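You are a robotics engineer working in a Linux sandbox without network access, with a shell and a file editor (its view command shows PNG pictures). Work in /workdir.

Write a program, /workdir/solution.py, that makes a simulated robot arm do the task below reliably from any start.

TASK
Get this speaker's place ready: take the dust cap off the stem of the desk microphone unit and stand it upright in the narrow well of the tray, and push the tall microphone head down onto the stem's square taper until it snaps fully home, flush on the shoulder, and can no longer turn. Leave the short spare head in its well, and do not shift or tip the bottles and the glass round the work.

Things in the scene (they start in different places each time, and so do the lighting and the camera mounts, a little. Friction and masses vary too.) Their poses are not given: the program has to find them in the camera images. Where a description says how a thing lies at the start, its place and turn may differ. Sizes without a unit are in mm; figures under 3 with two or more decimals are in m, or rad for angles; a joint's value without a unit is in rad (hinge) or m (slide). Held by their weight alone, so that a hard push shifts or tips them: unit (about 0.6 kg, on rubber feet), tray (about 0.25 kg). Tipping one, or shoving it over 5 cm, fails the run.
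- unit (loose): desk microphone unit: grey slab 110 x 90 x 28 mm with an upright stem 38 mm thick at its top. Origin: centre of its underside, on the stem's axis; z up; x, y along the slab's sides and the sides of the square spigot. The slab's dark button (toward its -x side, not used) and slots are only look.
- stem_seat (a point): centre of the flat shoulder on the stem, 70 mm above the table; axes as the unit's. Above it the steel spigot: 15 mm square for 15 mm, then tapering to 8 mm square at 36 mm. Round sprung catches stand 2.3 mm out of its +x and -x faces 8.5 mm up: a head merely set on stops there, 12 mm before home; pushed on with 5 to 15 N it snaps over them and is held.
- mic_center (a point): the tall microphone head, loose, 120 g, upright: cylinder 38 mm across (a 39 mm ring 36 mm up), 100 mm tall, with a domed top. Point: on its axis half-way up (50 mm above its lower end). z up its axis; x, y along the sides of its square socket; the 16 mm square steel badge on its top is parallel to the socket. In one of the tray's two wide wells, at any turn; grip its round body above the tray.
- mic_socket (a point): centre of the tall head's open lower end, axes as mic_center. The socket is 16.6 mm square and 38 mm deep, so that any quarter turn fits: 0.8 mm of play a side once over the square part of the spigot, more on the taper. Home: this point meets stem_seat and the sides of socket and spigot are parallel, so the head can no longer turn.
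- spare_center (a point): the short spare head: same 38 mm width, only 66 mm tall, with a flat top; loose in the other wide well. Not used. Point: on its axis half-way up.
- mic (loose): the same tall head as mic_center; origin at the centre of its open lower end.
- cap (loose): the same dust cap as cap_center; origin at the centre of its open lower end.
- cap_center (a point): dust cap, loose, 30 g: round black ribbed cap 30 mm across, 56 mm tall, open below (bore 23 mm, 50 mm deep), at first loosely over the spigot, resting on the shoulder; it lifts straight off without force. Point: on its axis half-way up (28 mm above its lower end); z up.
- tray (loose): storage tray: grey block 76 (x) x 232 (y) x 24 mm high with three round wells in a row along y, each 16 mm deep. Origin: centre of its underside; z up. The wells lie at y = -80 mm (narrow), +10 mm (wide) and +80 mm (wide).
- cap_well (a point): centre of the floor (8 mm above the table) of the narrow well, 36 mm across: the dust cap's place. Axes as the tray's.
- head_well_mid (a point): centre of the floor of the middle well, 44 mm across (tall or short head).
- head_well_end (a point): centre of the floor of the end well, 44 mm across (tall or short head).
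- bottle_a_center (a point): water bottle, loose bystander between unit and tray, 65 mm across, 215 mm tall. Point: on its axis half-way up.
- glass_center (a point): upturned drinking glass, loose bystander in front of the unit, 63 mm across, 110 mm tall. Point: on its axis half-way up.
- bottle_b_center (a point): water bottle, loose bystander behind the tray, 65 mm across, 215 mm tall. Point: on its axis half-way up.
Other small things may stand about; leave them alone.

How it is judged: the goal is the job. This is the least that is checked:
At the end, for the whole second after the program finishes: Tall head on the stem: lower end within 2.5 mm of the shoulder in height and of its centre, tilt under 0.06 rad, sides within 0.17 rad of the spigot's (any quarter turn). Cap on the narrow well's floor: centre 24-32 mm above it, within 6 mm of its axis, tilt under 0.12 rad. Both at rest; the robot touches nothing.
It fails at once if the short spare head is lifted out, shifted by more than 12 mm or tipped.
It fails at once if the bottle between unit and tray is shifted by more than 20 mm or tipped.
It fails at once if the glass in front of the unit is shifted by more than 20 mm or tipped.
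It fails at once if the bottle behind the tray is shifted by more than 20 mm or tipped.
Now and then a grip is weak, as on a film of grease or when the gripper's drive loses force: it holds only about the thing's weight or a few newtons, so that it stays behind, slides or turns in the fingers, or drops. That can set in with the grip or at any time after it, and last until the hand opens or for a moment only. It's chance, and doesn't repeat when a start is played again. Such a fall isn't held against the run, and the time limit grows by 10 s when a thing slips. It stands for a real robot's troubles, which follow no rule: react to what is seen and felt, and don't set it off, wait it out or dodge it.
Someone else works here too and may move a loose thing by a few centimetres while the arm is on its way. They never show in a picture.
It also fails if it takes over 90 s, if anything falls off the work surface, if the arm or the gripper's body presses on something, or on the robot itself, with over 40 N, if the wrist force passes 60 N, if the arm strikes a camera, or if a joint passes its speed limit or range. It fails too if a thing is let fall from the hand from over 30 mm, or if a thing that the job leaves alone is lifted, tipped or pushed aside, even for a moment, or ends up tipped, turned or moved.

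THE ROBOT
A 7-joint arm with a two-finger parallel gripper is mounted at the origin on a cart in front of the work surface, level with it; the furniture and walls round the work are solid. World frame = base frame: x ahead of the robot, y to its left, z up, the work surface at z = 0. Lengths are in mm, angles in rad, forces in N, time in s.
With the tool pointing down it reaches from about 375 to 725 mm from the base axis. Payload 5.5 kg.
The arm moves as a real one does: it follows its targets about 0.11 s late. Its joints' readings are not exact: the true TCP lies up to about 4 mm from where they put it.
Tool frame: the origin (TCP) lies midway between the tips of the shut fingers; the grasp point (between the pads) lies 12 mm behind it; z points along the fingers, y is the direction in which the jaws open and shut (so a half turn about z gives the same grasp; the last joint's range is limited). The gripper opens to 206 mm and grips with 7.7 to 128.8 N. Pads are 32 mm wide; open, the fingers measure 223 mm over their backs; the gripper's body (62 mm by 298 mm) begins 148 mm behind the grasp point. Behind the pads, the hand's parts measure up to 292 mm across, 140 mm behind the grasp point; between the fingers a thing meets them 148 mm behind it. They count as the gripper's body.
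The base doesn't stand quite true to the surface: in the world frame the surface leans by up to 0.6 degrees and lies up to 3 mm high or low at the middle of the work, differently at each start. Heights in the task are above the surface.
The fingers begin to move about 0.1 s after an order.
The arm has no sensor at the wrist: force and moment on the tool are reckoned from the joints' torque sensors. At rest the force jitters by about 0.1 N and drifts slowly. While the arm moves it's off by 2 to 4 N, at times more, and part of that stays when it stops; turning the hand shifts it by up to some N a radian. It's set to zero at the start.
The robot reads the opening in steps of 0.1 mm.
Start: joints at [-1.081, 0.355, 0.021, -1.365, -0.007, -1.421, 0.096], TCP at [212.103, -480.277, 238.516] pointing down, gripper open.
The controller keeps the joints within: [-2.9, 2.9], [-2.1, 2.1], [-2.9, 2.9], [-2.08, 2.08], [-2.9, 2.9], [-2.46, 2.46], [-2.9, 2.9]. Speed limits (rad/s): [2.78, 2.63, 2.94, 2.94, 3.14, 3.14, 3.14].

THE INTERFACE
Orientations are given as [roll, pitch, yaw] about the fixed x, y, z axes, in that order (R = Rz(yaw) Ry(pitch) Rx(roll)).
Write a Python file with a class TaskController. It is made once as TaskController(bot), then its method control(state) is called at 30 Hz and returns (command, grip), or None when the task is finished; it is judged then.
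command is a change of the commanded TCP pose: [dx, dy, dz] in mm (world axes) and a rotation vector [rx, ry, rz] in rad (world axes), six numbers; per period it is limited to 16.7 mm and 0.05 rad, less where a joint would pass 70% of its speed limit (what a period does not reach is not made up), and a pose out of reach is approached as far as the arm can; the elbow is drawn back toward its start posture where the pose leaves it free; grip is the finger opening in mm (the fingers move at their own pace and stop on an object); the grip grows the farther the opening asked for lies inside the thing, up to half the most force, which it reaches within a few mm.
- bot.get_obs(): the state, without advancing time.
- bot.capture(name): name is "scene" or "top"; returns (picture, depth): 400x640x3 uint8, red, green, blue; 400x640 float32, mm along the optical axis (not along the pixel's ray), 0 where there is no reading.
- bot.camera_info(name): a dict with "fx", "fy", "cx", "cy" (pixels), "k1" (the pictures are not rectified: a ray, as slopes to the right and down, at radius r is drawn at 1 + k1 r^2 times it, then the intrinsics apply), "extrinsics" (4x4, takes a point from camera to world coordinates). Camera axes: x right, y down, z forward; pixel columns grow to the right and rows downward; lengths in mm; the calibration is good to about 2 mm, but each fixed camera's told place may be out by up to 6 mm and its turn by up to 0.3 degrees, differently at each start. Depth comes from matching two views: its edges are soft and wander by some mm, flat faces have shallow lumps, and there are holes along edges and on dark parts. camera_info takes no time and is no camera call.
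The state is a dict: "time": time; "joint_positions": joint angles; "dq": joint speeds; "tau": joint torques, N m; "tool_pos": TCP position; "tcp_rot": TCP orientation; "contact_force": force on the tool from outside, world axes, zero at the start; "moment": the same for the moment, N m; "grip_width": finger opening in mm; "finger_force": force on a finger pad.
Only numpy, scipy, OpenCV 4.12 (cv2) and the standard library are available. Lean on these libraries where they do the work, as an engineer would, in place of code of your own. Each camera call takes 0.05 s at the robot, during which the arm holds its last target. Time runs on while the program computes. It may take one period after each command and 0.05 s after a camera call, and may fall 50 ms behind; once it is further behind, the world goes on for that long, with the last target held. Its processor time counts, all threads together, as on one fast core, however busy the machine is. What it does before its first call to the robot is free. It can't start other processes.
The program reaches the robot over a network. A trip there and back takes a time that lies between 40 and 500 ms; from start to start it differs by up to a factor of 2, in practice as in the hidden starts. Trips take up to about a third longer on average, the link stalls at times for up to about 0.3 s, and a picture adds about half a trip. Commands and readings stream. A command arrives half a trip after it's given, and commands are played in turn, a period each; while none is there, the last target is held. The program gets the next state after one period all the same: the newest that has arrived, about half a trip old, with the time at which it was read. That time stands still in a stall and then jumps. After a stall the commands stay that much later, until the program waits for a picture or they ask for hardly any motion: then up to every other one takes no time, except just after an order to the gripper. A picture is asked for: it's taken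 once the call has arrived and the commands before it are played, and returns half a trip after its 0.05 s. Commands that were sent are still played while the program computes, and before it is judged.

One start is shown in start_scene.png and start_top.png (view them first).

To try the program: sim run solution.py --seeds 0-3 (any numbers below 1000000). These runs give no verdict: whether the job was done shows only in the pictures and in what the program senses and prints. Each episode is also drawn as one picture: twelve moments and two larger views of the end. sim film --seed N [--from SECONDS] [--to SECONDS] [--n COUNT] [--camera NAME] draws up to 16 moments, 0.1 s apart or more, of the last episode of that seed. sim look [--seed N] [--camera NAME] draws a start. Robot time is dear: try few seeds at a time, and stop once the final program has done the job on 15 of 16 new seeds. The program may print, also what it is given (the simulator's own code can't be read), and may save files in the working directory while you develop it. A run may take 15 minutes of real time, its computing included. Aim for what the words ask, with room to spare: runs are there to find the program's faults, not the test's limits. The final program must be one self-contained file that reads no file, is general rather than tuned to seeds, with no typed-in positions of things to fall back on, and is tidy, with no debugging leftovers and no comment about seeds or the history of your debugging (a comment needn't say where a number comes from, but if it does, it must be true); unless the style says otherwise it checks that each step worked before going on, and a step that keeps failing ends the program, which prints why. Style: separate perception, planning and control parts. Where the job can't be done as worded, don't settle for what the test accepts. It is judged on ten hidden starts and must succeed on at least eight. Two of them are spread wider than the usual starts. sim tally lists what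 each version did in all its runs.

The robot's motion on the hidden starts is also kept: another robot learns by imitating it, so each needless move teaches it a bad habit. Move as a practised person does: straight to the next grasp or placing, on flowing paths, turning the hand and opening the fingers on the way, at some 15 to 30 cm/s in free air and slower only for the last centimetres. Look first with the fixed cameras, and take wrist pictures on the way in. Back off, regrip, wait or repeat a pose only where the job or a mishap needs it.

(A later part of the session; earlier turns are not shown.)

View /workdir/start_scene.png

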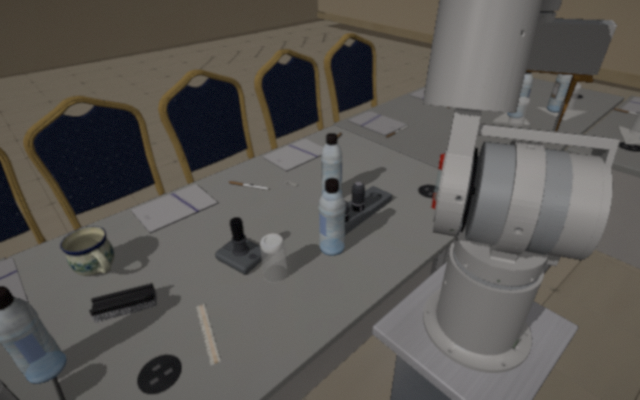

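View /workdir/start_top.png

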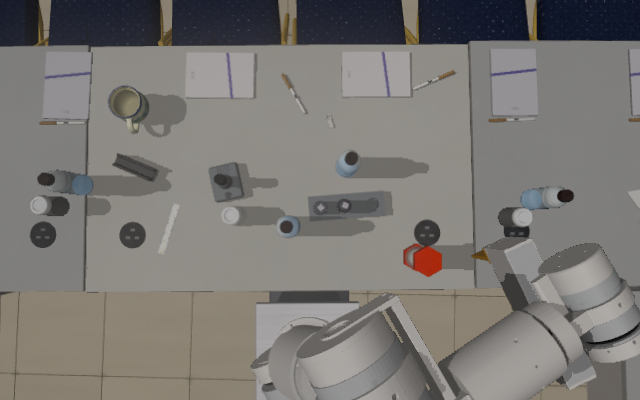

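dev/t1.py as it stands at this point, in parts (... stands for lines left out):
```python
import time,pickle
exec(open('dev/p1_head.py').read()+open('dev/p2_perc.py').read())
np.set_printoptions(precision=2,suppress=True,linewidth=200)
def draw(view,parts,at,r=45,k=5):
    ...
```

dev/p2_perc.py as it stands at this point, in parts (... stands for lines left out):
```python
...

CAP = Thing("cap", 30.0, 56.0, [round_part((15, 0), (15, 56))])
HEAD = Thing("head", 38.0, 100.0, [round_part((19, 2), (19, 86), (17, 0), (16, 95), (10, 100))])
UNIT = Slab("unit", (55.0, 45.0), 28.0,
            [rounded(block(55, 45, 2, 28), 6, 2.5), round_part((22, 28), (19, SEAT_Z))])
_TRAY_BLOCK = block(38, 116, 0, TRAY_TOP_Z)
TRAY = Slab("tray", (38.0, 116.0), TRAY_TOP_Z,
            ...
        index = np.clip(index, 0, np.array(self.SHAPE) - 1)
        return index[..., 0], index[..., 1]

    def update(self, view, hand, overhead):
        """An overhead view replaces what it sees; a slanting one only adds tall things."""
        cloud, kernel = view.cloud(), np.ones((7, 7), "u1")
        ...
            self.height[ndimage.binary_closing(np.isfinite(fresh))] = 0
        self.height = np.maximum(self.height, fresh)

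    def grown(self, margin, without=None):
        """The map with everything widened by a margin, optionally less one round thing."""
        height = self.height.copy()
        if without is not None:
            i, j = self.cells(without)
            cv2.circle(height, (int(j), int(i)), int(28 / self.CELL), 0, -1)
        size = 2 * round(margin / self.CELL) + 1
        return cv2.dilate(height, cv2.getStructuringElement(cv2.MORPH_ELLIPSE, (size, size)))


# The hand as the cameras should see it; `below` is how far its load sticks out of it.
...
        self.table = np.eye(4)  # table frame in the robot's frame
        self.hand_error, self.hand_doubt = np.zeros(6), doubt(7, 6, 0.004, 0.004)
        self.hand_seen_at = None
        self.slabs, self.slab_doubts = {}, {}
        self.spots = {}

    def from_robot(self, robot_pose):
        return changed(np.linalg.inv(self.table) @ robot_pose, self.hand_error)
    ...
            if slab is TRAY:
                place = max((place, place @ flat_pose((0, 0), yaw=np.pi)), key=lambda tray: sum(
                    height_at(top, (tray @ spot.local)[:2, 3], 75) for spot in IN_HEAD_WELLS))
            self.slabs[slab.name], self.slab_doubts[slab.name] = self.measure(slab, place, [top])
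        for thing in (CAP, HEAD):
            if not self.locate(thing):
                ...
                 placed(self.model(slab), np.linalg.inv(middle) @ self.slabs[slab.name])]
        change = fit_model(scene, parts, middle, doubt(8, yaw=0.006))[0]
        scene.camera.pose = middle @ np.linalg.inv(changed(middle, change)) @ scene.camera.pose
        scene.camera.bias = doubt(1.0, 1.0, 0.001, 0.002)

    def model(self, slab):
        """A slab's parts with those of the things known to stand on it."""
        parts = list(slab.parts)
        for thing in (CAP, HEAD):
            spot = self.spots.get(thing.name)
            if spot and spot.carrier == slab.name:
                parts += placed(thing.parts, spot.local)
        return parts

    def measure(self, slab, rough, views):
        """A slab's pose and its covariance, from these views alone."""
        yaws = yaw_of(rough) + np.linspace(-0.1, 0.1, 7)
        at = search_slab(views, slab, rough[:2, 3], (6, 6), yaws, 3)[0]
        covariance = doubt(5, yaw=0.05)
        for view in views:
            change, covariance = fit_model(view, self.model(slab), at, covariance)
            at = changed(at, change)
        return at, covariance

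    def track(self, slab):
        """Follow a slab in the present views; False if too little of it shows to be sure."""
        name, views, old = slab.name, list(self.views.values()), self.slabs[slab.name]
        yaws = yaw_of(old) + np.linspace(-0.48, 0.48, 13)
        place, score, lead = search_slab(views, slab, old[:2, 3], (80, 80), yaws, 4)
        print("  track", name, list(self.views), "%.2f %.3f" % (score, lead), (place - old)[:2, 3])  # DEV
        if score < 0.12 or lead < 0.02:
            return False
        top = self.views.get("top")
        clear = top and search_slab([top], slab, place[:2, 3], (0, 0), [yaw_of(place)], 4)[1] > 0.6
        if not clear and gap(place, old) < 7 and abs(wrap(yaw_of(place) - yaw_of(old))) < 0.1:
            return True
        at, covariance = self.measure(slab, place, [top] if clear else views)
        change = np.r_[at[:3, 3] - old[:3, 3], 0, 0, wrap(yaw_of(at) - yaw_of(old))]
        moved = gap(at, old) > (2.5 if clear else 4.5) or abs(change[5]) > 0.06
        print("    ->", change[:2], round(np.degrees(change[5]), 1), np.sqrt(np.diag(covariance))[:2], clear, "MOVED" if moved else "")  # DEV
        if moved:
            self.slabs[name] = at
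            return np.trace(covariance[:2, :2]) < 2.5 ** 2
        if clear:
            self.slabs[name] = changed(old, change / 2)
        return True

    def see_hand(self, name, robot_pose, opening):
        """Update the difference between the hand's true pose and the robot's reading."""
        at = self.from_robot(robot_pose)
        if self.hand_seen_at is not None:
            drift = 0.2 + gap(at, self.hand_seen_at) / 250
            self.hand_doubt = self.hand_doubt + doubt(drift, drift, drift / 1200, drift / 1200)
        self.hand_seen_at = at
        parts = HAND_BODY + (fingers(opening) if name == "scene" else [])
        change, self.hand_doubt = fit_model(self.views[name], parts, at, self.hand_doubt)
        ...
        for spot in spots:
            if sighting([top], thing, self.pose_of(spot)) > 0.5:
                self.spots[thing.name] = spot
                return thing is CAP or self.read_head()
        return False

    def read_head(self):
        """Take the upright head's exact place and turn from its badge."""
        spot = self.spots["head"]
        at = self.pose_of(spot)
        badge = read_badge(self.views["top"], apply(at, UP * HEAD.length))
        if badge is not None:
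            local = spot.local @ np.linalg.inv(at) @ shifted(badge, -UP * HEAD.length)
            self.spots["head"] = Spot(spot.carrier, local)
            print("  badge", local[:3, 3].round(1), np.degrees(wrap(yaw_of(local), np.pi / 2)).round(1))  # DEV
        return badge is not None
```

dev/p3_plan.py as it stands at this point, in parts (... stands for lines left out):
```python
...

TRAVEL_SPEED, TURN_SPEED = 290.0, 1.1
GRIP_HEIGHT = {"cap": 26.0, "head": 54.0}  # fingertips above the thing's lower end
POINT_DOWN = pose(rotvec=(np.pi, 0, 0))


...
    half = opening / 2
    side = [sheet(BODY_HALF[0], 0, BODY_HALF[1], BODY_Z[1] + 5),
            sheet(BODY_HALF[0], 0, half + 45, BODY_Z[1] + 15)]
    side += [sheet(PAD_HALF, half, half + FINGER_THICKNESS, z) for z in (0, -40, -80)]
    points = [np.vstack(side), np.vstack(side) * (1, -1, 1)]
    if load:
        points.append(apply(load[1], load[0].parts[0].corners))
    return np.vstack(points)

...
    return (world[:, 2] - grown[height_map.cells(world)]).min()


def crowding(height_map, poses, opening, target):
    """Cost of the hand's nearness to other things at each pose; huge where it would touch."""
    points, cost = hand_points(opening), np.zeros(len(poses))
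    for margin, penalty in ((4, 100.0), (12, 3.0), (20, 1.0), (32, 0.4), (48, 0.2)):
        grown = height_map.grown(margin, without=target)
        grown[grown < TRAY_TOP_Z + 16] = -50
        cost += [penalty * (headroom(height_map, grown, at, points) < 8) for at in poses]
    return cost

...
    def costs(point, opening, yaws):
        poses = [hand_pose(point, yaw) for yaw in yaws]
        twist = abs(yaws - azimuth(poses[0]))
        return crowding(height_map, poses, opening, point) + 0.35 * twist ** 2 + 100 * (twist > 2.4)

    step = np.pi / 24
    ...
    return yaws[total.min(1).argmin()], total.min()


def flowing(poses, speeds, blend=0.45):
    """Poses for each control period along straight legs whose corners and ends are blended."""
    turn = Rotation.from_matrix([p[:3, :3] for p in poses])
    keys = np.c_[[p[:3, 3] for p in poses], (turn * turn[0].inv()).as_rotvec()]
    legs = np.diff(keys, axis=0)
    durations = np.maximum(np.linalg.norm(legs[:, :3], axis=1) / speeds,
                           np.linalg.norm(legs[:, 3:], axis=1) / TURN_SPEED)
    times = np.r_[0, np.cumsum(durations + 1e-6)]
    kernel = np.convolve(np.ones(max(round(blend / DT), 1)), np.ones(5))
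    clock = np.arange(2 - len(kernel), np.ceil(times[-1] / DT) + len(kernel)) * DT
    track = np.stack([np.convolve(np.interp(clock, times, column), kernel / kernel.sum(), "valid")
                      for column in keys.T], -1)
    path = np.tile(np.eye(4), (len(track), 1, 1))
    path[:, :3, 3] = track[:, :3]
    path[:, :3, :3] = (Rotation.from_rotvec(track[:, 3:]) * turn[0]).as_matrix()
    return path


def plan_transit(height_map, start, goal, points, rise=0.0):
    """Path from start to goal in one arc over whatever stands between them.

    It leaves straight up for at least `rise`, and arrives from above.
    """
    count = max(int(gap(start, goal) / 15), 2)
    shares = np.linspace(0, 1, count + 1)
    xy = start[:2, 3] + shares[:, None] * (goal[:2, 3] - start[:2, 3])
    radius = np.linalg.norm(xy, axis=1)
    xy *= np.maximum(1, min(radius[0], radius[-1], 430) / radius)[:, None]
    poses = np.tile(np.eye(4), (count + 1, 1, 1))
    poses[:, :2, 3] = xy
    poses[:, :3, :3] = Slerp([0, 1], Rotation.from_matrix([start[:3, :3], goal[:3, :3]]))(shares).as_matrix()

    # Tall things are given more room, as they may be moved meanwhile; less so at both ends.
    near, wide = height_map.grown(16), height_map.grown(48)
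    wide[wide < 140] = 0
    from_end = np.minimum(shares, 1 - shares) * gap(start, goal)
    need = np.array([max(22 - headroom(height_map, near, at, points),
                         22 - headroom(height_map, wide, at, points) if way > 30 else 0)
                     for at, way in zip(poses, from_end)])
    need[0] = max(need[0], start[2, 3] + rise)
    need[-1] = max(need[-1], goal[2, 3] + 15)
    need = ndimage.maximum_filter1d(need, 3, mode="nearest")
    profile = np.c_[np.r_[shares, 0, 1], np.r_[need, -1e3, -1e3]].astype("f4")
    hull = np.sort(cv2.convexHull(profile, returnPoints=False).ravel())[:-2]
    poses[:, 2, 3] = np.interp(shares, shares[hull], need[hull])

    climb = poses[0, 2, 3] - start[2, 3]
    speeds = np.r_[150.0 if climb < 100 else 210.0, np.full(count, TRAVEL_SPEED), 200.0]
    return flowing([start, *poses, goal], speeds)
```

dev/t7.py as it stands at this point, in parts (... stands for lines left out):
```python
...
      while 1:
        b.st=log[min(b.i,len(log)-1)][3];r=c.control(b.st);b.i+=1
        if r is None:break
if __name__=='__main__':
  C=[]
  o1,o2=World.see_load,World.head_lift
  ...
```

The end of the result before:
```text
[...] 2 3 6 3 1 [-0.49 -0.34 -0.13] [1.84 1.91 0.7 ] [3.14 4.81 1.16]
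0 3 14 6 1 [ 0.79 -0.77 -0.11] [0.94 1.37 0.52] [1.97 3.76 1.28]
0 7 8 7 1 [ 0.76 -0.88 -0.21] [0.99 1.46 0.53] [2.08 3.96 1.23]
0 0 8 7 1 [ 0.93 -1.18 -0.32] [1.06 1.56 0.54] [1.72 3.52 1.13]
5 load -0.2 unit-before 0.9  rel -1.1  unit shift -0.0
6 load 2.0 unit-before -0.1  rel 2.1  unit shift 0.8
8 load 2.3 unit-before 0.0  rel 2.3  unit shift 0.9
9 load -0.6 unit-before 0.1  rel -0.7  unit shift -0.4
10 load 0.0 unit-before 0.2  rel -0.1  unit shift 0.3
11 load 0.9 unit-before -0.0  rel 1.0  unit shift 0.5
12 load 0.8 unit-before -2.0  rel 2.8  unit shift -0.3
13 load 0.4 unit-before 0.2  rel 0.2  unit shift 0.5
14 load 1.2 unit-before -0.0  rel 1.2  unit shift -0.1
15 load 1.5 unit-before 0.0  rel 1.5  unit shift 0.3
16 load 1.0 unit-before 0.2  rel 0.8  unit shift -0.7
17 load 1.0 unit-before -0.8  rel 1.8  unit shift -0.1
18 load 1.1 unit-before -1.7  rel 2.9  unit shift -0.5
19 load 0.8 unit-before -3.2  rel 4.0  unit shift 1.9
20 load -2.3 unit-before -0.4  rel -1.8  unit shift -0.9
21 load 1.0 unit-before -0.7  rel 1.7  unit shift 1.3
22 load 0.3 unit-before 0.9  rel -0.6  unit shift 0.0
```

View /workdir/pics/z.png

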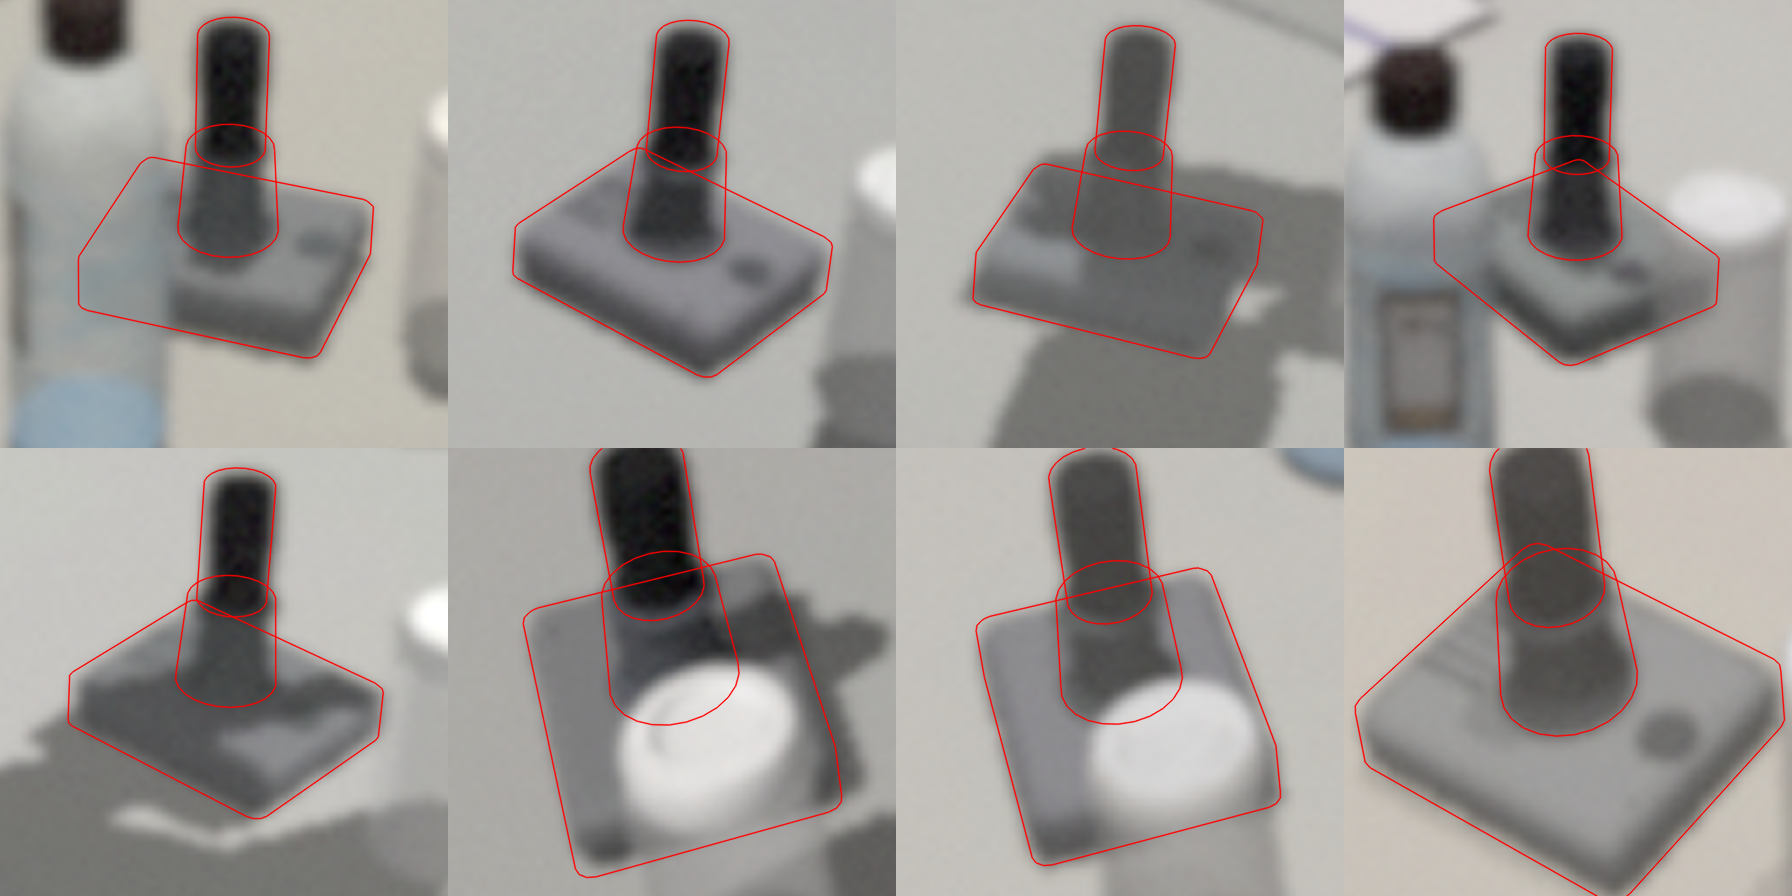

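```bash
cd /workdir; python3 - <<'E'
s=open('dev/p2_perc.py').read()
def rep(a,b):
    global s
    assert a in s,a
    s=s.replace(a,b)
rep('''UNIT = Slab("unit", (55.0, 45.0), 28.0,
            [rounded(block(55, 45, 2, 28), 6, 2.5), round_part((22, 28), (19, SEAT_Z))])''','''STEM = Thing("stem", 38.0, SEAT_Z, [round_part((19, 36), (19, SEAT_Z), (22, 28))])
UNIT = Slab("unit", (55.0, 45.0), 28.0, [rounded(block(55, 45, 4, 28), 8, 4), *STEM.parts])''')
rep("covariance = doubt(5, yaw=0.05)","covariance = doubt(5, yaw=0.1)")
a=s.index('    def track(');b=s.index('    def see_hand')
s=s[:a]+'''    def track(self, slab):
        """Follow a slab in the present views; False if too little of it shows to be sure."""
        name, views, old = slab.name, list(self.views.values()), self.slabs[slab.name]
        yaws = yaw_of(old) + np.linspace(-0.48, 0.48, 13)
        place, score, lead = search_slab(views, slab, old[:2, 3], (80, 80), yaws, 4)
        print("  track", name, list(self.views), "%.2f %.3f" % (score, lead), (place - old)[:2, 3])  # DEV
        if score < 0.12 or lead < 0.02:
            return self.landmark_in_place(slab)
        top = self.views.get("top")
        clear = top and search_slab([top], slab, place[:2, 3], (0, 0), [yaw_of(place)], 4)[1] > 0.6
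        if not clear and gap(place, old) < 10:
            return True
        at, covariance = self.measure(slab, place, [top] if clear else views)
        change = np.r_[at[:3, 3] - old[:3, 3], 0, 0, wrap(yaw_of(at) - yaw_of(old))]
        print("    ->", change[:2], round(np.degrees(change[5]), 1), np.sqrt(np.diag(covariance))[:2], clear, "MOVED" if gap(at, old) > 5 else "")  # DEV
        if gap(at, old) > (2.5 if clear else 5):
            self.slabs[name] = at
            return np.trace(covariance[:2, :2]) < 2.2 ** 2
        if clear:
            self.slabs[name] = changed(old, change / 2)
        return True

    def landmark_in_place(self, slab):
        """Whether something that stands on a mostly hidden slab is seen where it was."""
        marks = [(STEM, Spot("unit", np.eye(4)))] + [
            (thing, self.spots[thing.name]) for thing in (CAP, HEAD) if thing.name in self.spots]
        return any(sighting(self.views.values(), thing, self.pose_of(spot)) > 0.6
                   for thing, spot in marks if spot.carrier == slab.name)

'''+s[b:]
rep('''            self.slabs[slab.name], self.slab_doubts[slab.name] = self.measure(slab, place, [top])''','''            self.slabs[slab.name] = self.measure(slab, place, [top])[0]''')
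rep("        self.slabs, self.slab_doubts = {}, {}\n        self.spots = {}\n","        self.slabs, self.spots = {}, {}\n        self.clutter, self.spare = None, None\n")
rep('''        scene.camera.bias = doubt(1.0, 1.0, 0.001, 0.002)
''','''        scene.camera.bias = doubt(1.0, 1.0, 0.001, 0.002)

    def note_clutter(self):
        """Remember the bystanders, so that a dropped thing can be told from them."""
        self.spare = max(IN_HEAD_WELLS, key=lambda well: gap(well.local, self.spots["head"].local))
        self.clutter = self.map.grown(8)
        for slab in (TRAY, UNIT):
            self.clutter[self.over(slab, self.map.centres(), 16)] = 0

    def over(self, slab, points, margin):
        local = apply(np.linalg.inv(self.slabs[slab.name]), points)[..., :2]
        return (abs(local) < np.add(slab.half, margin)).all(-1)
''')
rep('''    def update(self, view, hand, overhead):''','''    def centres(self):
        index = np.dstack(np.indices(self.SHAPE))
        return np.dstack([self.ORIGIN + self.CELL * index, np.zeros(self.SHAPE)])

    def update(self, view, hand, overhead):''')
rep('''    def grown(self, margin, without=None):
        """The map with everything widened by a margin, optionally less one round thing."""
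        height = self.height.copy()
        if without is not None:
            i, j = self.cells(without)
            cv2.circle(height, (int(j), int(i)), int(28 / self.CELL), 0, -1)
        size = 2 * round(margin / self.CELL) + 1
        return cv2.dilate(height, cv2.getStructuringElement(cv2.MORPH_ELLIPSE, (size, size)))
''','''    def grown(self, margin, without=()):
        """The map with everything widened by a margin, less what is round the given points."""
        height = self.height.copy()
        for point in without:
            i, j = self.cells(point)
            cv2.circle(height, (int(j), int(i)), int(28 / self.CELL), 0, -1)
        size = 2 * round(margin / self.CELL) + 1
        return cv2.dilate(height, cv2.getStructuringElement(cv2.MORPH_ELLIPSE, (size, size)))
''')
rep('''                return thing is CAP or self.read_head()
        return False
''','''                return thing is CAP or self.read_head()
        return False

    def locate_loose(self, thing):
        """Find a dropped thing, standing or lying, in the present top view."""
        top = self.views["top"]
        pixels = np.argwhere(top.depth > 0)
        points = top.cloud()[top.depth > 0]
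        kept = (points[:, 2] > 14) & (points[:, 2] < 145) & (points[:, 0] > 200)
        pixels, points = pixels[kept], points[kept]
        floor = np.zeros(len(points))
        for slab in (TRAY, UNIT):
            floor[self.over(slab, points, 6)] = slab.height
        new = points[:, 2] > np.maximum(floor, self.clutter[self.map.cells(points)]) + 14
        for spot in (ON_STEM, self.spare, *self.spots.values()):
            new &= np.linalg.norm(points[:, :2] - self.pose_of(spot)[:2, 3], axis=1) > 27
        pixels, points, floor = pixels[new], points[new], floor[new]
        mask = np.zeros(top.depth.shape, bool)
        mask[tuple(pixels.T)] = True
        labels = ndimage.label(ndimage.binary_closing(mask))[0][tuple(pixels.T)]
        grey = top.colour[tuple(pixels.T)].mean(1)

        options = []
        for label in np.flatnonzero(np.bincount(labels, minlength=1) > 35):
            blob, base = points[labels == label], np.median(floor[labels == label])
            height = np.percentile(blob[:, 2], 85) - base
            crest = blob[blob[:, 2] > base + 0.6 * height, :2]
            centre, sides, angle = cv2.minAreaRect(crest.astype("f4"))
            yaw = np.radians(angle) + np.pi / 2 * np.argmax(sides)
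            print("  blob", np.round(centre), np.round(sides), round(height), base, np.median(grey[labels == label]), np.median(top.colour[::8, ::8]))  # DEV
            if np.median(grey[labels == label]) > 0.75 * np.median(top.colour[::8, ::8]):
                continue
            lying = (flat_pose(centre, base + thing.diameter / 2, yaw)
                     @ pose((-thing.length / 2, 0, 0), (0, np.pi / 2, 0)))
            for at, size in ((lying, (thing.diameter, thing.length)),
                             (flat_pose(centre, base), (thing.length, thing.diameter))):
                options.append((0.7 * abs(height - size[0]) + 0.7 * abs(max(sides) - size[1]), at))
        misfit, at = min(options, key=lambda option: option[0], default=(np.inf, None))
        if misfit > 20:
            return False
        at = changed(at, fit_model(top, thing.parts, at, doubt(4, 1, 0, 0.1 * (at[2, 2] < 0.5)))[0])
        flipped = at @ pose(UP * thing.length, (np.pi, 0, 0))
        at = max((at, flipped), key=lambda each: self.right_way_round(thing, each))
        print("  loose", thing.name, misfit, apply(at, UP * thing.length / 2), at[:3, 2])  # DEV
        self.spots[thing.name] = Spot(None, at)
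        return thing is CAP or at[2, 2] < 0.5 or self.read_head()

    def right_way_round(self, thing, at):
        """Evidence that a loose thing's open end is where `at` puts it."""
        if thing is HEAD and abs(at[2, 2]) < 0.5:
            top = self.views["top"]
            crest = apply(at, np.outer(RING_Z + np.arange(-10, 11), UP)) + UP * HEAD.diameter / 2
            grey = sample(top.colour, top.camera.project(crest)[0], cv2.INTER_LINEAR).mean(-1)
            print("  ring way", grey[6:-6].max() - max(grey[0], grey[-1]))  # DEV
            return grey[6:-6].max() - max(grey[0], grey[-1])
        if thing is HEAD:
            return at[2, 2]
        # An end that faces a camera shows as a lid or as a hollow.
        lid = apply(at, 3.0 * np.mgrid[-1:2, -1:2, :1].reshape(3, -1).T + UP * thing.length)
        evidence = 0.0
        for view in self.views.values():
            sight = view.camera.pose[:3, 3] - lid[0]
            facing = at[:3, 2] @ sight / np.linalg.norm(sight)
            pixels, depth = view.camera.project(lid)
            seen = sample(view.depth, pixels)
            valid = seen > depth - 12
            if facing > 0.2 and valid.any():
                evidence += facing * (6 - np.median((seen - depth)[valid]))
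                print("  lid", facing, (seen - depth)[valid])  # DEV
        return evidence
''')
open('dev/p2_perc.py','w').write(s)

s=open('dev/p3_plan.py').read()
rep('''    side += [sheet(PAD''','''    side += [sheet(BODY_HALF[0], 0, BODY_HALF[1], z)[::3] for z in (-220, BODY_Z[0])]
    side += [sheet(PAD''')
rep('''        points.append(apply(load[1], load[0].parts[0].corners))''','''        corners = apply(load[1], load[0].parts[0].corners)
        points += [corners, corners + UP * 18]  # it may slide down the pads''')
rep("grown(margin, without=target)","grown(margin, without=targets)")
rep("def crowding(height_map, poses, opening, target):","def crowding(height_map, poses, opening, targets):")
rep("crowding(height_map, poses, opening, point)","crowding(height_map, poses, opening, [point])")
rep("grown[grown < TRAY_TOP_Z + 16] = -50","grown[grown < 12] = -50")
rep("points) < 8)","points) < 4)")
a=s.index('def flowing');b=s.index('def plan_transit')
s=s[:a]+'''def flowing(poses, speeds, blend=0.45):
    """Poses for each control period along straight legs whose corners and ends are blended."""
    poses = np.array(poses)
    turns = Rotation.from_matrix(poses[:, :3, :3])
    angles = (turns[1:] * turns[:-1].inv()).magnitude() + 1e-9
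    lengths = np.linalg.norm(np.diff(poses[:, :3, 3], axis=0), axis=1)
    times = np.r_[0, np.cumsum(np.maximum(lengths / speeds, angles / TURN_SPEED))]
    keys = np.c_[poses[:, :3, 3], np.r_[0, np.cumsum(angles)]]
    kernel = np.convolve(np.ones(max(round(blend / DT), 1)), np.ones(5))
    clock = np.arange(2 - len(kernel), np.ceil(times[-1] / DT) + len(kernel)) * DT
    track = np.stack([np.convolve(np.interp(clock, times, column), kernel / kernel.sum(), "valid")
                      for column in keys.T], -1)
    path = np.tile(np.eye(4), (len(track), 1, 1))
    path[:, :3, 3] = track[:, :3]
    path[:, :3, :3] = Slerp(keys[:, 3], turns)(track[:, 3].clip(0, keys[-1, 3])).as_matrix()
    return path


def plan_transit(height_map, start, goal, points, rise=0.0):
    """Path from start to goal in one arc over whatever stands between them.

    It leaves straight up for at least `rise`, and arrives from above.
    """
    shares = np.linspace(0, 1, max(int(gap(start, goal) / 15), 6) + 1)
    poses = np.tile(np.eye(4), (len(shares), 1, 1))
    turns = Rotation.from_matrix([start[:3, :3], goal[:3, :3]])
    poses[:, :3, :3] = Slerp([0, 1], turns)(shares).as_matrix()
    line = start[:2, 3] + shares[:, None] * (goal[:2, 3] - start[:2, 3])
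    radius = np.linalg.norm(line, axis=1)
    from_end = np.minimum(shares, 1 - shares) * gap(start, goal)

    # Tall things may be moved meanwhile, so they get more room, except at the two ends.
    near, wide = height_map.grown(16), height_map.grown(48)
    wide[wide < 140] = 0
    heights = np.zeros(len(shares))
    for _ in range(2):  # the higher the arc, the less far the arm reaches
        reach = np.sqrt(ARM_LENGTH ** 2 - (heights + WRIST_RISE) ** 2)
        within = np.clip(radius, min(radius[0], radius[-1], 430), np.maximum(reach, 500))
        within[[0, -1]] = radius[[0, -1]]
        poses[:, :2, 3] = line * (within / radius)[:, None]
        need = np.array([22 - min(headroom(height_map, grown, at, points)
                                  for grown in ((near, wide) if way > 30 else (near,)))
                         for at, way in zip(poses, from_end)])
        need[0] = max(need[0], start[2, 3] + rise)
        need[-1] = max(need[-1], goal[2, 3] + 10)
        need = np.maximum(ndimage.maximum_filter1d(need, 3, mode="nearest"), heights)
        profile = np.c_[np.r_[shares, 0, 1], np.r_[need, -1e3, -1e3]].astype("f4")
        hull = np.sort(cv2.convexHull(profile, returnPoints=False).ravel())[:-2]
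        heights = np.interp(shares, shares[hull], need[hull])
    poses[:, 2, 3] = heights

    climb_speed = 150.0 if heights[0] - start[2, 3] < 100 else 210.0
    speeds = np.r_[climb_speed, np.full(len(shares) - 1, TRAVEL_SPEED), 200.0]
    return flowing([start, *poses, goal], speeds)


def centre_of(thing, at):
    return apply(at, UP * thing.length / 2)


def axis_points(thing, at):
    return apply(at, np.outer(np.linspace(12, thing.length - 12, 5), UP))


def leaning_pose(point, heading, lean):
    """Hand at a point, leaning towards a heading, with its jaws across that heading."""
    return flat_pose(point, point[2], heading) @ pose(rotvec=(0, lean, 0)) @ POINT_DOWN


def untwisted(hand):
    """Of a grasp and its half-turned twin, the one that turns the last joint less."""
    twist = wrap(np.arctan2(-hand[0, 1], hand[1, 1]) + np.pi - azimuth(hand))
    return hand if abs(twist) <= np.pi / 2 else hand @ flat_pose((0, 0), yaw=np.pi)


def within_reach(hand):
    wrist = apply(hand, -UP * TOOL_LENGTH) - UP * (TOOL_LENGTH - WRIST_RISE)
    return 430 < np.linalg.norm(wrist) < ARM_LENGTH and np.hypot(*hand[:2, 3]) > 330


def plan_fetch(height_map, thing, at):
    """Grasp on the middle of a thing that lies or stands on its top, or None."""
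    centre, lying = centre_of(thing, at), abs(at[2, 2]) < 0.5
    if lying:
        heading = np.arctan2(at[1, 2], at[0, 2])
        leans = np.array([0, 0.3, -0.3, 0.55, -0.55])
        grasps = [leaning_pose(centre - UP * (thing.diameter / 2 - 6 - 16 * abs(np.sin(lean))),
                               heading, lean) for lean in leans]
    else:
        leans = np.zeros(12)
        grasps = [hand_pose(centre, yaw) for yaw in np.pi / 12 * np.arange(12)]
    grasps = [untwisted(grasp) for grasp in grasps]
    cost = crowding(height_map, grasps, thing.diameter + 22, axis_points(thing, at)) + abs(leans)
    cost += [100 * (not within_reach(grasp)) for grasp in grasps]
    return grasps[cost.argmin()] if cost.min() < 100 else None


def tipping_grasp(thing, at, heading):
    """Grasp at 45 degrees: half a turn about the fingers swaps `heading` and up."""
    return untwisted(leaning_pose(centre_of(thing, at), heading, np.pi / 4))


def room_to_tip(height_map, thing, at, places, headings):
    """Cost of tipping the thing, now at `at`, at each place with each heading."""
    grasps = [leaning_pose(np.r_[place, thing.diameter / 2], heading, np.pi / 4)
              for place, heading in zip(places, headings)]
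    own = axis_points(thing, at)
    cost = crowding(height_map, grasps, thing.diameter + 30, own)
    floor = height_map.grown(64, without=own)[height_map.cells(np.array(places))]
    across = [abs(wrap(h - azimuth(g), np.pi)) > 1.0 for g, h in zip(grasps, headings)]
    return cost + 100 * ((floor > 13) | ~np.array(across) | [not within_reach(g) for g in grasps])


def plan_tipping_place(height_map, thing, at):
    """A free place near a fallen thing, and a heading across the arm, to tip it over at."""
    options = [(radius * np.array([np.cos(bearing), np.sin(bearing)]), bearing + side * np.pi / 2)
               for radius in range(420, 621, 40) for bearing in np.arange(-0.8, 0.81, 0.08)
               for side in (1, -1) if radius * np.cos(bearing) > 340]
    places, headings = zip(*options)
    cost = room_to_tip(height_map, thing, at, places, headings)
    cost += np.linalg.norm(np.array(places) - at[:2, 3], axis=1) / 300
    if abs(at[2, 2]) < 0.5:
        cost += 0.3 * abs(wrap(np.array(headings) - np.arctan2(at[1, 2], at[0, 2])))
    return options[cost.argmin()] if cost.min() < 100 else None


'''
rep("POINT_DOWN = pose","TOOL_LENGTH, ARM_LENGTH = 469.0, 805.0  # fingertips to wrist; shoulder to wrist at most\nWRIST_RISE = 136.0  # wrist above shoulder when the fingertips point down at the table\nPOINT_DOWN = pose")
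open('dev/p3_plan.py','w').write(s)

s=open('dev/p4_ctl.py').read()
s=s[:s.index('GOALS = ')]+'''GOALS = {"cap": IN_CAP_WELL, "head": ON_STEM}
OPEN_BY, RELEASE_BY = 30.0, 16.0  # opening beyond a thing's width
# The arm is stiff and its force reading late, so the grip is kept light enough for the
# pads to slide, well below the wrist's limit, if the load meets something hard.
GRIP_FORCE = {"cap": 11.0, "head": 15.0}
GRIP_STIFFNESS = 21.0  # N per mm of opening asked for inside the thing
TOUCH_FORCE, HOME_FORCE, CRASH_FORCE = 6.0, 17.0, 30.0
MOMENT_ORIGIN = np.array([0.0, 0.0, -325.0])  # in the tool frame
MAX_MISHAPS, MAX_TRIES = 6, 4

Load = namedtuple("Load", "thing held")  # `held` is its pose in the tool frame


class TaskController:
    """Runs the job as one generator of commands."""

    def __init__(self, bot):
        self.world = World(bot)
        self.arm = Arm(bot, self.world)
        self.load = None
        self.cap_seen_in_well = False
        self.head_felt_home = False
        self.commands = self.job()

    def control(self, state):
        self.arm.state = state
        try:
            return next(self.commands), self.arm.grip
        except StopIteration:
            print("done: the cap is in its well and the head is home")
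        except Failure as reason:
            print(f"giving up: {reason}")
        return None

    def job(self):
        world = self.world
        world.first_look()
        self.arm.refresh(0)
        world.map.update(world.views["top"], self.hand(), overhead=True)
        world.note_clutter()
        for _ in range(MAX_MISHAPS):
            try:
                for thing, put in ((CAP, self.stow_cap), (HEAD, self.seat_head)):
                    if world.spots[thing.name] is not GOALS[thing.name]:
                        yield from self.set_upright(thing)
                        yield from self.pick(thing)
                        yield from put()
                yield from self.final_check()
                return
            except Mishap as mishap:
                print(f"{self.arm.state['time']:.1f} s: {mishap}")
            yield from self.survey()
            if all(world.spots[name] is goal for name, goal in GOALS.items()):
                return
        raise Failure("the mishaps keep coming")

    # Looking

    def hand(self):
        below = 0.0
        if self.load:
            below = apply(self.load.held, self.load.thing.parts[0].corners)[:, 2].max() + 25
        return Hand(self.arm.measured, self.arm.state["grip_width"], below)

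    def look(self, slab=None):
        """Check on the hand, and on the slab below it; False if the slab is hidden."""
        world, arm = self.world, self.arm
        yield from arm.hold(0.1)
        world.views = {}
        world.capture("scene")
        arm.refresh()
        print("%.1f look" % arm.state["time"], (arm.target - arm.reading())[:3, 3].round(1))  # DEV
        reading, opening = arm.reading(), arm.state["grip_width"]
        hand_known = world.hand_seen_at is not None and gap(world.hand_seen_at, arm.commanded) < 180
        on_target = np.linalg.norm((arm.target - reading)[:3, 3]) < 6
        sure = slab and hand_known and on_target and not self.load and world.track(slab)
        if not sure:
            world.capture("top")
            arm.refresh(4)
            world.see_hand("top", arm.reading(), opening)
            world.see_hand("scene", reading, opening)
            world.map.update(world.views["top"], self.hand(), overhead=True)
            hidden = [each for each in (TRAY, UNIT) if not world.track(each)]
            sure = all(each is not slab for each in hidden)
        world.map.update(world.views["scene"], self.hand(), overhead=False)
        if world.spots.get("cap") is IN_CAP_WELL and not self.cap_seen_in_well:
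            self.cap_seen_in_well = bool(world.is_at(CAP, IN_CAP_WELL))
        return sure

    def stand_aside(self, far_side=False):
        """Swing the arm out of the top camera's way and look; returns the slabs seen."""
        world, arm = self.world, self.arm
        now = arm.commanded
        side = 1 if azimuth(now) > np.mean([azimuth(at) for at in world.slabs.values()]) else -1
        bearing = -1.1 * side if far_side else np.clip(azimuth(now) + 0.7 * side, -1.15, 1.15)
        place = 500 * np.array([np.cos(bearing), np.sin(bearing)])
        if self.load:
            goal = flat_pose((0, 0), yaw=bearing - azimuth(now)) @ now
            goal[:3, 3] = *place, 0
        else:
            goal = hand_pose(np.r_[place, 0], bearing)
        points = hand_points(arm.grip, self.load)
        goal[2, 3] = max(25 - headroom(world.map, world.map.grown(48), goal, points), 200)
        yield from self.transit(goal, rise=60 * (now[2, 3] < 190))
        world.views = {}
        world.capture("top")
        arm.refresh()
        world.map.update(world.views["top"], self.hand(), overhead=True)
        return [slab.name for slab in (TRAY, UNIT) if world.track(slab)]

    def survey(self, missing=(CAP, HEAD)):
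        """Find out afresh where things are."""
        world = self.world
        if self.load:
            yield from self.release()
        for thing in missing:
            world.spots.pop(thing.name, None)
        for far_side in (False, True):
            yield from self.stand_aside(far_side)
            missing = [thing for thing in missing if not world.locate(thing)]
            if missing:
                world.capture("scene")
                missing = [thing for thing in missing if not world.locate_loose(thing)]
            if not missing:
                break
        else:
            raise Failure(f"the {missing[0].name} is not to be found")
        self.cap_seen_in_well = world.spots["cap"] is IN_CAP_WELL
        head = world.spots["head"]
        if self.head_felt_home and head.carrier == "unit" and head.local[2, 3] < SEAT_Z + 6:
            world.spots["head"] = ON_STEM

    def final_check(self):
        """Lift the open fingers clear, and make sure of both results."""
        world, arm = self.world, self.arm
        now = arm.commanded
        above = now[2, 3] + (HEAD.length - GRIP_HEIGHT["head"] + 30)
        yield from arm.move([shifted(now, UP * (above - now[2, 3]))], 170.0)
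        world.views = {}
        world.capture("scene")
        lift = world.head_lift()
        print("  lift", lift, self.head_felt_home)  # DEV
        if lift is not None:
            self.head_felt_home = lift < (6 if self.head_felt_home else 2.5)
        if not self.head_felt_home:
            raise Mishap("the head does not seem to be home")
        if not (self.cap_seen_in_well or world.is_at(CAP, IN_CAP_WELL)):
            raise Mishap("the cap has not been seen in its well")

    # Moving

    def transit(self, goal, rise=0.0):
        arm = self.arm
        points = hand_points(arm.grip, self.load)
        path = plan_transit(self.world.map, arm.commanded, goal, points, rise)
        settled = arm.state["time"] + 1.2  # until then the last contact may still be read

        def trouble():
            crash = arm.state["time"] > settled and np.linalg.norm(arm.force) > CRASH_FORCE
            return crash or (self.load and arm.empty())

        if (yield from arm.follow(path, trouble, brake=8)):
            self.check_load()
            raise Failure("the arm has run into something")

    def check_load(self):
        if self.load and self.arm.empty():
            raise Mishap(f"the {self.load.thing.name} has slipped out of the fingers")

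    def hover(self, slab, aim, rise):
        """Go to the pose that `aim()` gives, look, and follow if the slab has been moved."""
        yield from self.transit(aim(), rise)
        if not (yield from self.look(slab)):
            print(f"the {slab.name} is hidden from here")
            if slab.name not in (yield from self.stand_aside()):
                raise Failure(f"the {slab.name} is not to be seen")
            yield from self.transit(aim())
        goal, now = aim(), self.arm.commanded
        if gap(goal, now) > 14 or abs(wrap(yaw_of(goal) - yaw_of(now))) > 0.15:
            print("  follow", (goal - now)[:3, 3], yaw_of(goal) - yaw_of(now))  # DEV
            yield from self.transit(goal)
        self.check_load()

    def clear_yaw(self, yaw, stops, turns=None):
        """The yaw chosen before, while it is still clear of other things; else a new one."""
        (point, opening), height_map = stops[0], self.world.map
        if yaw is not None and crowding(height_map, [hand_pose(point, yaw)], opening, [point]) < 3:
            return yaw
        yaw, cost = plan_yaws(height_map, self.arm.commanded, stops, turns)
        print("  yaw %.2f cost %.2f" % (yaw, cost), point)  # DEV
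        if cost >= 100:
            raise Failure("there is no room for the hand")
        return yaw

    # Gripping

    def grasp(self, thing, at, legs, speed):
        """Go down the legs and close the fingers on a thing whose pose is `at`."""
        arm, start = self.arm, self.arm.force
        if (yield from arm.move(legs, speed, lambda: (arm.force - start)[2] > 14, blend=0.4)):
            yield from arm.move([legs[0]], 150.0, blend=0.1)
            raise Mishap(f"the fingers have struck something beside the {thing.name}")
        arm.grip = thing.diameter - 0.15 - GRIP_FORCE[thing.name] / GRIP_STIFFNESS
        closed = yield from arm.hold(1.5, lambda: arm.state["grip_width"] < thing.diameter + 1.5)
        yield from arm.hold(0.5, lambda: arm.state["finger_force"] > 3)
        held = np.linalg.inv(arm.measured) @ at
        held[1, 3] -= centre_of(thing, held)[1]  # the closing jaws centre it
        self.load = Load(thing, held)
        print("%.1f gripped" % arm.state["time"], arm.state["grip_width"], arm.state["finger_force"], (arm.force - start), (arm.measured - arm.commanded)[:3, 3])  # DEV
        if not closed or arm.empty():
            raise Mishap(f"the fingers have not closed on the {thing.name}")
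        del self.world.spots[thing.name]

    def release(self):
        self.arm.grip = self.load.thing.diameter + RELEASE_BY
        self.load = None
        yield from self.arm.hold(0.3)

    def check_grasp(self):
        """Correct the load's pose in the hand by the scene picture."""
        (thing, held), hand = self.load, self.arm.measured
        at = hand @ held
        seen = self.world.see_load(thing, at)
        if seen is None:
            return
        change = (seen - at)[:3, 3]
        sight = at[:3, 3] - self.world.cameras["scene"].pose[:3, 3]
        across = np.cross(UP, sight) / np.linalg.norm(sight[:2])  # what the picture shows best
        at = shifted(at, 0.6 * across * (across @ change))
        if not -4 < change[2] < (4 if thing is HEAD else 10):
            print(f"the {thing.name} has slid in the fingers")
            at[2, 3] += change[2]
        self.load = Load(thing, np.linalg.inv(hand) @ at)

    def lower(self, goal, stages, limit, entry=np.inf):
        """Lower the load through (height, speed) stages above a goal pose of the hand.

        Stops when the push passes `limit`, and returns the height at which it set in, or
        None.  A knock above the height `entry` that gives way by itself does not count.
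        """
        arm, start, onset = self.arm, self.arm.force, None
        if arm.state["finger_force"] > 5:
            shortfall = GRIP_FORCE[self.load.thing.name] - arm.state["finger_force"]
            arm.grip -= np.clip(shortfall / GRIP_STIFFNESS, -0.3, 0.3)

        def resisted():
            nonlocal onset
            push = (arm.force - start)[2]
            if push < 0.7 * TOUCH_FORCE or onset is None:
                onset = (arm.measured - goal)[2, 3]
            return push > limit or arm.empty()

        while True:
            ahead = [stage for stage in stages[:-1] if stage[0] < (arm.commanded - goal)[2, 3]]
            heights, speeds = np.transpose(ahead + stages[-1:])
            stopped = yield from arm.move([shifted(goal, UP * z) for z in heights], speeds, resisted)
            self.check_load()
            if not stopped:
                return None
            print("%.1f  resisted at %.1f" % (arm.state["time"], onset), arm.force - start)  # DEV
            if onset < entry or not (yield from arm.hold(0.6, lambda: (arm.force - start)[2] < 3)):
                return onset

    def back_out(self, goal, height, clear, unloaded):
        """Lift a load that was stopped at `height`; returns the direction of the contact.

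        `unloaded` is the wrench that was read before it touched.
        """
        arm, (thing, held) = self.arm, self.load
        force, moment = np.split(arm.wrench - unloaded, 2)
        lever = (arm.measured @ held)[:3, 3] - apply(arm.measured, MOMENT_ORIGIN)
        contact = np.cross(UP, 1000 * moment - np.cross(lever, force))
        print("  contact", contact / force[2], force)  # DEV
        slid = max(height - (arm.commanded - goal)[2, 3] - 2, 0)  # the pads slid down it
        self.load = Load(thing, shifted(held, -UP * slid))
        yield from arm.move([shifted(goal, UP * (clear - slid))], 120.0, blend=0.2)
        return contact / np.linalg.norm(contact)

    # The steps of the job

    def pick(self, thing):
        """Take an upright thing from above, turned so that it can be put down too."""
        world, arm = self.world, self.arm
        spot, height, yaw = world.spots[thing.name], GRIP_HEIGHT[thing.name], None
        arm.grip = thing.diameter + OPEN_BY

        def aim():
            nonlocal yaw
            at, to = world.pose_of(spot), world.pose_of(GOALS[thing.name])
            if thing is HEAD:
                turns = wrap(yaw_of(to) - yaw_of(at), np.pi / 2) + np.pi / 2 * np.arange(-1, 2)
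            else:
                turns = np.pi / 24 * np.arange(-18, 19)
            stops = [(apply(at, UP * height), arm.grip),
                     (apply(to, UP * height), thing.diameter + RELEASE_BY)]
            yaw = self.clear_yaw(yaw, stops, turns)
            return hand_pose(apply(at, UP * (thing.length + 22)), yaw)

        yield from self.hover(SLABS.get(spot.carrier), aim, rise=45 * (arm.commanded[2, 3] < 100))
        if world.is_at(thing, spot) is False:
            raise Mishap(f"the {thing.name} is not where it was")
        at = world.pose_of(spot)
        legs = [hand_pose(apply(at, UP * z), yaw) for z in (thing.length + 12, height)]
        yield from self.grasp(thing, at, legs, 110.0)

    def stow_cap(self):
        world, yaw, nudge = self.world, None, np.zeros(3)
        depth = TRAY_TOP_Z - WELL_FLOOR_Z
        stages = [(depth + 28, 80), (depth + 7, 70), (1, 30)]

        def goal():
            nonlocal yaw
            well, offset = world.pose_of(IN_CAP_WELL)[:3, 3] + nudge, self.load.held[:3, 3]
            yaw = self.clear_yaw(yaw, [(well + UP * offset[2], CAP.diameter + RELEASE_BY)])
            return hand_pose(well, yaw) @ pose(-offset)

        yield from self.hover(TRAY, lambda: shifted(goal(), UP * (depth + 42)), rise=70)
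        for tries_left in reversed(range(MAX_TRIES)):
            self.check_grasp()
            target, unloaded = goal(), self.arm.wrench
            height = yield from self.lower(target, stages, TOUCH_FORCE, depth / 2)
            if height is None or height < depth / 2 or not tries_left:
                break
            print("the cap has met the rim of the well")
            nudge -= 2.5 * (yield from self.back_out(target, height, depth + 35, unloaded))
            yield from self.look(TRAY)
        yield from self.release()
        world.spots["cap"] = IN_CAP_WELL

    def seat_head(self):
        world, arm, nudge = self.world, self.arm, np.zeros(3)
        stages = [(SPIGOT_LENGTH + 16, 60), (SPIGOT_LENGTH + 5, 55), (16, 25), (2.5, 16), (-7, 4.5)]

        def goal():
            seat, head = world.pose_of(ON_STEM), arm.commanded @ self.load.held
            yaw = yaw_of(head) + wrap(yaw_of(seat) - yaw_of(head), np.pi / 2)
            return flat_pose(seat[:2, 3] + nudge[:2], SEAT_Z, yaw) @ np.linalg.inv(self.load.held)

        lift = (arm.commanded - goal())[2, 3]
        if gap(arm.commanded, goal()) < 8 and lift < 16:  # it rests on the catches already
            height = yield from self.lower(shifted(arm.commanded, -UP * lift), stages, HOME_FORCE)
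        else:
            tip = SPIGOT_LENGTH - 6
            yield from self.hover(UNIT, lambda: shifted(goal(), UP * (SPIGOT_LENGTH + 28)), rise=55)
            for _ in range(MAX_TRIES):
                self.check_grasp()
                target, unloaded = goal(), arm.wrench
                height = yield from self.lower(target, stages, HOME_FORCE, tip)
                if height is None or height < tip:
                    break
                print("the head has met the tip of the spigot")
                nudge += 4 * (yield from self.back_out(target, height, SPIGOT_LENGTH + 25, unloaded))
                yield from self.look(UNIT)
            else:
                raise Failure("the head does not go onto the spigot")
        self.head_felt_home = height is not None and abs(height) < 4.5
        yield from self.release()
        world.spots["head"] = ON_STEM

    # Righting a thing that has fallen

    def set_upright(self, thing):
        """Tip a fallen thing over, a quarter turn at a time, until it stands."""
        world = self.world
        for _ in range(MAX_TRIES):
            at = world.pose_of(world.spots[thing.name])
            if at[2, 2] > 0.5:
                return
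            lying, place = at[2, 2] > -0.5, centre_of(thing, at)[:2]
            headings = [np.arctan2(at[1, 2], at[0, 2])] if lying else azimuth(at) + np.array([1.57, -1.57])
            cost = room_to_tip(world.map, thing, at, [place] * len(headings), headings)
            heading = headings[cost.argmin()]
            if cost.min() >= 100:
                at, heading = yield from self.bring_into_the_open(thing, at)
            at = yield from self.tip_over(thing, at, heading)
            world.spots[thing.name] = Spot(None, at)
            if lying:
                yield from self.survey([thing])
        raise Failure(f"the {thing.name} cannot be stood up")

    def take_fallen(self, thing, at, grasp):
        self.arm.grip = thing.diameter + 22
        back = grasp @ pose(-UP * 70)
        yield from self.transit(back)
        yield from self.look()
        yield from self.grasp(thing, at, [grasp @ pose(-UP * 50), grasp], 70.0)

    def put_down(self, hand):
        """Lower the load onto the table from just above it; returns its pose."""
        yield from self.lower(hand, [(12, 90), (1, 25)], TOUCH_FORCE)
        at = hand @ self.load.held
        yield from self.release()
        yield from self.arm.move([self.arm.commanded @ pose(-UP * 70)], 150.0)
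        return at

    def bring_into_the_open(self, thing, at):
        """Carry a fallen thing to where there is room to tip it; returns its pose and heading."""
        grasp = plan_fetch(self.world.map, thing, at)
        choice = plan_tipping_place(self.world.map, thing, at)
        if grasp is None or choice is None:
            raise Failure(f"the {thing.name} has fallen where the hand has no room")
        place, heading = choice
        lying = abs(at[2, 2]) < 0.5
        turn = heading - np.arctan2(at[1, 2], at[0, 2]) if lying else 0.0
        height = (thing.diameter if lying else thing.length) / 2
        hand = flat_pose(place, height, turn) @ shifted(grasp, -centre_of(thing, at))
        print("  fetch", grasp[:3, 3], hand[:3, 3], heading, turn)  # DEV
        yield from self.take_fallen(thing, at, grasp)
        yield from self.transit(shifted(hand, UP * 40), rise=50)
        return (yield from self.put_down(hand)), heading

    def tip_over(self, thing, at, heading):
        """Turn the side that faces `heading` upward; returns the thing's new pose."""
        world, arm = self.world, self.arm
        grasp = tipping_grasp(thing, at, heading)
        yield from self.take_fallen(thing, at, grasp)
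        sense = -np.sign(arm.state["joint_positions"][6])
        spin = [grasp @ flat_pose((0, 0), yaw=sense * a) for a in np.linspace(0, np.pi, 13)]
        points, grown = hand_points(arm.grip, self.load), world.map.grown(20, axis_points(thing, at))
        lift = max(20 - min(headroom(world.map, grown, each, points) for each in spin), 50)
        print("  tip", arm.state["joint_positions"], lift)  # DEV
        yield from arm.move([shifted(each, UP * lift) for each in spin], 150.0, arm.empty)
        self.check_load()
        lowest = apply(spin[-1] @ self.load.held, thing.parts[0].corners)[:, 2].min()
        return (yield from self.put_down(shifted(spin[-1], -UP * lowest)))
'''
open('dev/p4_ctl.py','w').write(s)
E
cat > dev/t10.py <<'E'
# emulate a moved slab: perturb the belief, track in recorded hover pictures
exec(open('dev/t7.py').read().split("if __name__")[0])
rng=np.random.default_rng(0);o=World.track;E=[]
def tr(s,slab):
    old=s.slabs[slab.name];a=rng.uniform(0,6.3);p=changed(old,np.r_[rng.uniform(18,45)*np.array([np.cos(a),np.sin(a)]),0,0,0,rng.uniform(-.25,.25)])
    s.slabs[slab.name]=p;r=o(s,slab);n=s.slabs[slab.name];s.slabs[slab.name]=old
    r0=o(s,slab)
    E.append((slab is UNIT,len(s.views),r,r0,gap(n,old),abs(np.degrees(yaw_of(n)-yaw_of(old))),gap(old,s.slabs[slab.name]),sd));return r0
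World.track=tr
for sd in [*range(5,16),17,18,19,21,22]:
    try:replay(sd)
    except Exception as e:print(sd,repr(e))
E=np.array(E,float)
for u in(0,1):
  for v in(1,2):
    e=E[(E[:,0]==u)&(E[:,1]==v)]
    if len(e):k=e[e[:,2]>0];print('unit' if u else 'tray',v,len(e),'sure',len(k),'unmoved sure',e[:,3].sum(),'xy',np.sort(k[:,4])[-8:],np.median(k[:,4]),'yaw',np.sort(k[:,5])[-4:],'false',np.sort(e[:,6])[-3:])
E
OPENBLAS_NUM_THREADS=1 python3 dev/t10.py; python3 dev/replay.py 21 | tail -42
```

```text
tray 1 10 sure 10 unmoved sure 10.0 xy [0.37 0.46 0.48 0.51 0.52 0.6  0.72 3.  ] 0.4981620599737952 yaw [0.18 0.25 0.28 0.35] false [0. 0. 0.]
tray 2 32 sure 32 unmoved sure 32.0 xy [0.74 0.74 0.78 0.83 0.98 1.04 1.16 1.55] 0.41133044561514454 yaw [0.29 0.35 0.58 0.63] false [0.36 0.47 0.47]
unit 2 32 sure 31 unmoved sure 32.0 xy [1.57 1.72 1.97 2.04 2.14 2.2  3.3  4.09] 0.6279759759040635 yaw [1.99 2.16 2.19 2.69] false [0.14 0.19 0.72]
  hand scene [5.5 6.3 6.6] [0.8 0.1 0.9] [1.  0.9 0.7]
  track tray ['scene', 'top'] 0.77 0.113 [0. 4.]
    -> [ 0.01 -0.18] -0.0 [0.58 0.74] True 
  track unit ['scene', 'top'] 0.65 0.152 [0. 4.]
  sight cap unit 0.88
   cpu 0.50
6.8 gripped 29.639 5.950172245502472 [-1.14 -0.68 -1.36] [-1.07 -0.64 -0.09]
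  yaw -1.68 cost 5.51 [ 439.   -310.75   33.91]
   cpu 0.05
10.2 look [-1.6 -0.6 -1.4]
  hand top [6.2 5.6 5.4] [ 0.9 -0.2  1.2] [1.1 1.1 1.1]
  hand scene [6.4 5.3 5.8] [ 1.1 -0.7  0.9] [1.  0.9 0.8]
  track tray ['scene', 'top'] 0.67 0.130 [-4.  4.]
  track unit ['scene', 'top'] 0.84 0.187 [-4.  0.]
    -> [-0.25  0.05] -0.1 [0.86 0.78] True 
  yaw -1.68 cost 5.00 [ 439.   -310.75   33.91]
  load slide 1.0
  load [ 1.36 -0.54  0.16 -0.    0.01  0.  ]
  yaw -1.68 cost 5.00 [ 439.   -310.75   33.91]
   cpu 0.21
  yaw 0.55 cost 2.02 [ 465.17 -224.44   62.  ]
   cpu 0.07
15.3 look [ 1.   1.4 -0.8]
  track tray ['scene'] 0.51 0.034 [-4.  4.]
  sight cap tray 1.00
  sight head tray 1.00
   cpu 0.04
17.0 gripped 37.771 3.5136824380606413 [-0.42  0.17  1.88] [-1.86  0.42 -0.38]
20.1 look [-0.9  1.1 -1.8]
  hand top [6.  5.9 6.7] [ 0.8 -0.6  0.9] [1.  1.1 0.9]
  hand scene [5.9 6.  7.4] [ 0.8 -0.   1.5] [0.9 0.8 0.7]
  track tray ['scene', 'top'] 0.74 0.110 [0. 4.]
    -> [-0.06 -0.25] 0.1 [0.59 0.77] True 
  track unit ['scene', 'top'] 0.69 0.133 [0. 0.]
  ring 0.58 1.0
  load slide 1.0
  load [ 1.99 -0.2   0.08 -0.    0.   -0.  ]
   cpu 0.15
24.1  resisted at 0.8 [-3.64  2.2  17.21]
  ring 0.41 0.0
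  lift 0.0 True
done: the cap is in its well and the head is home
```

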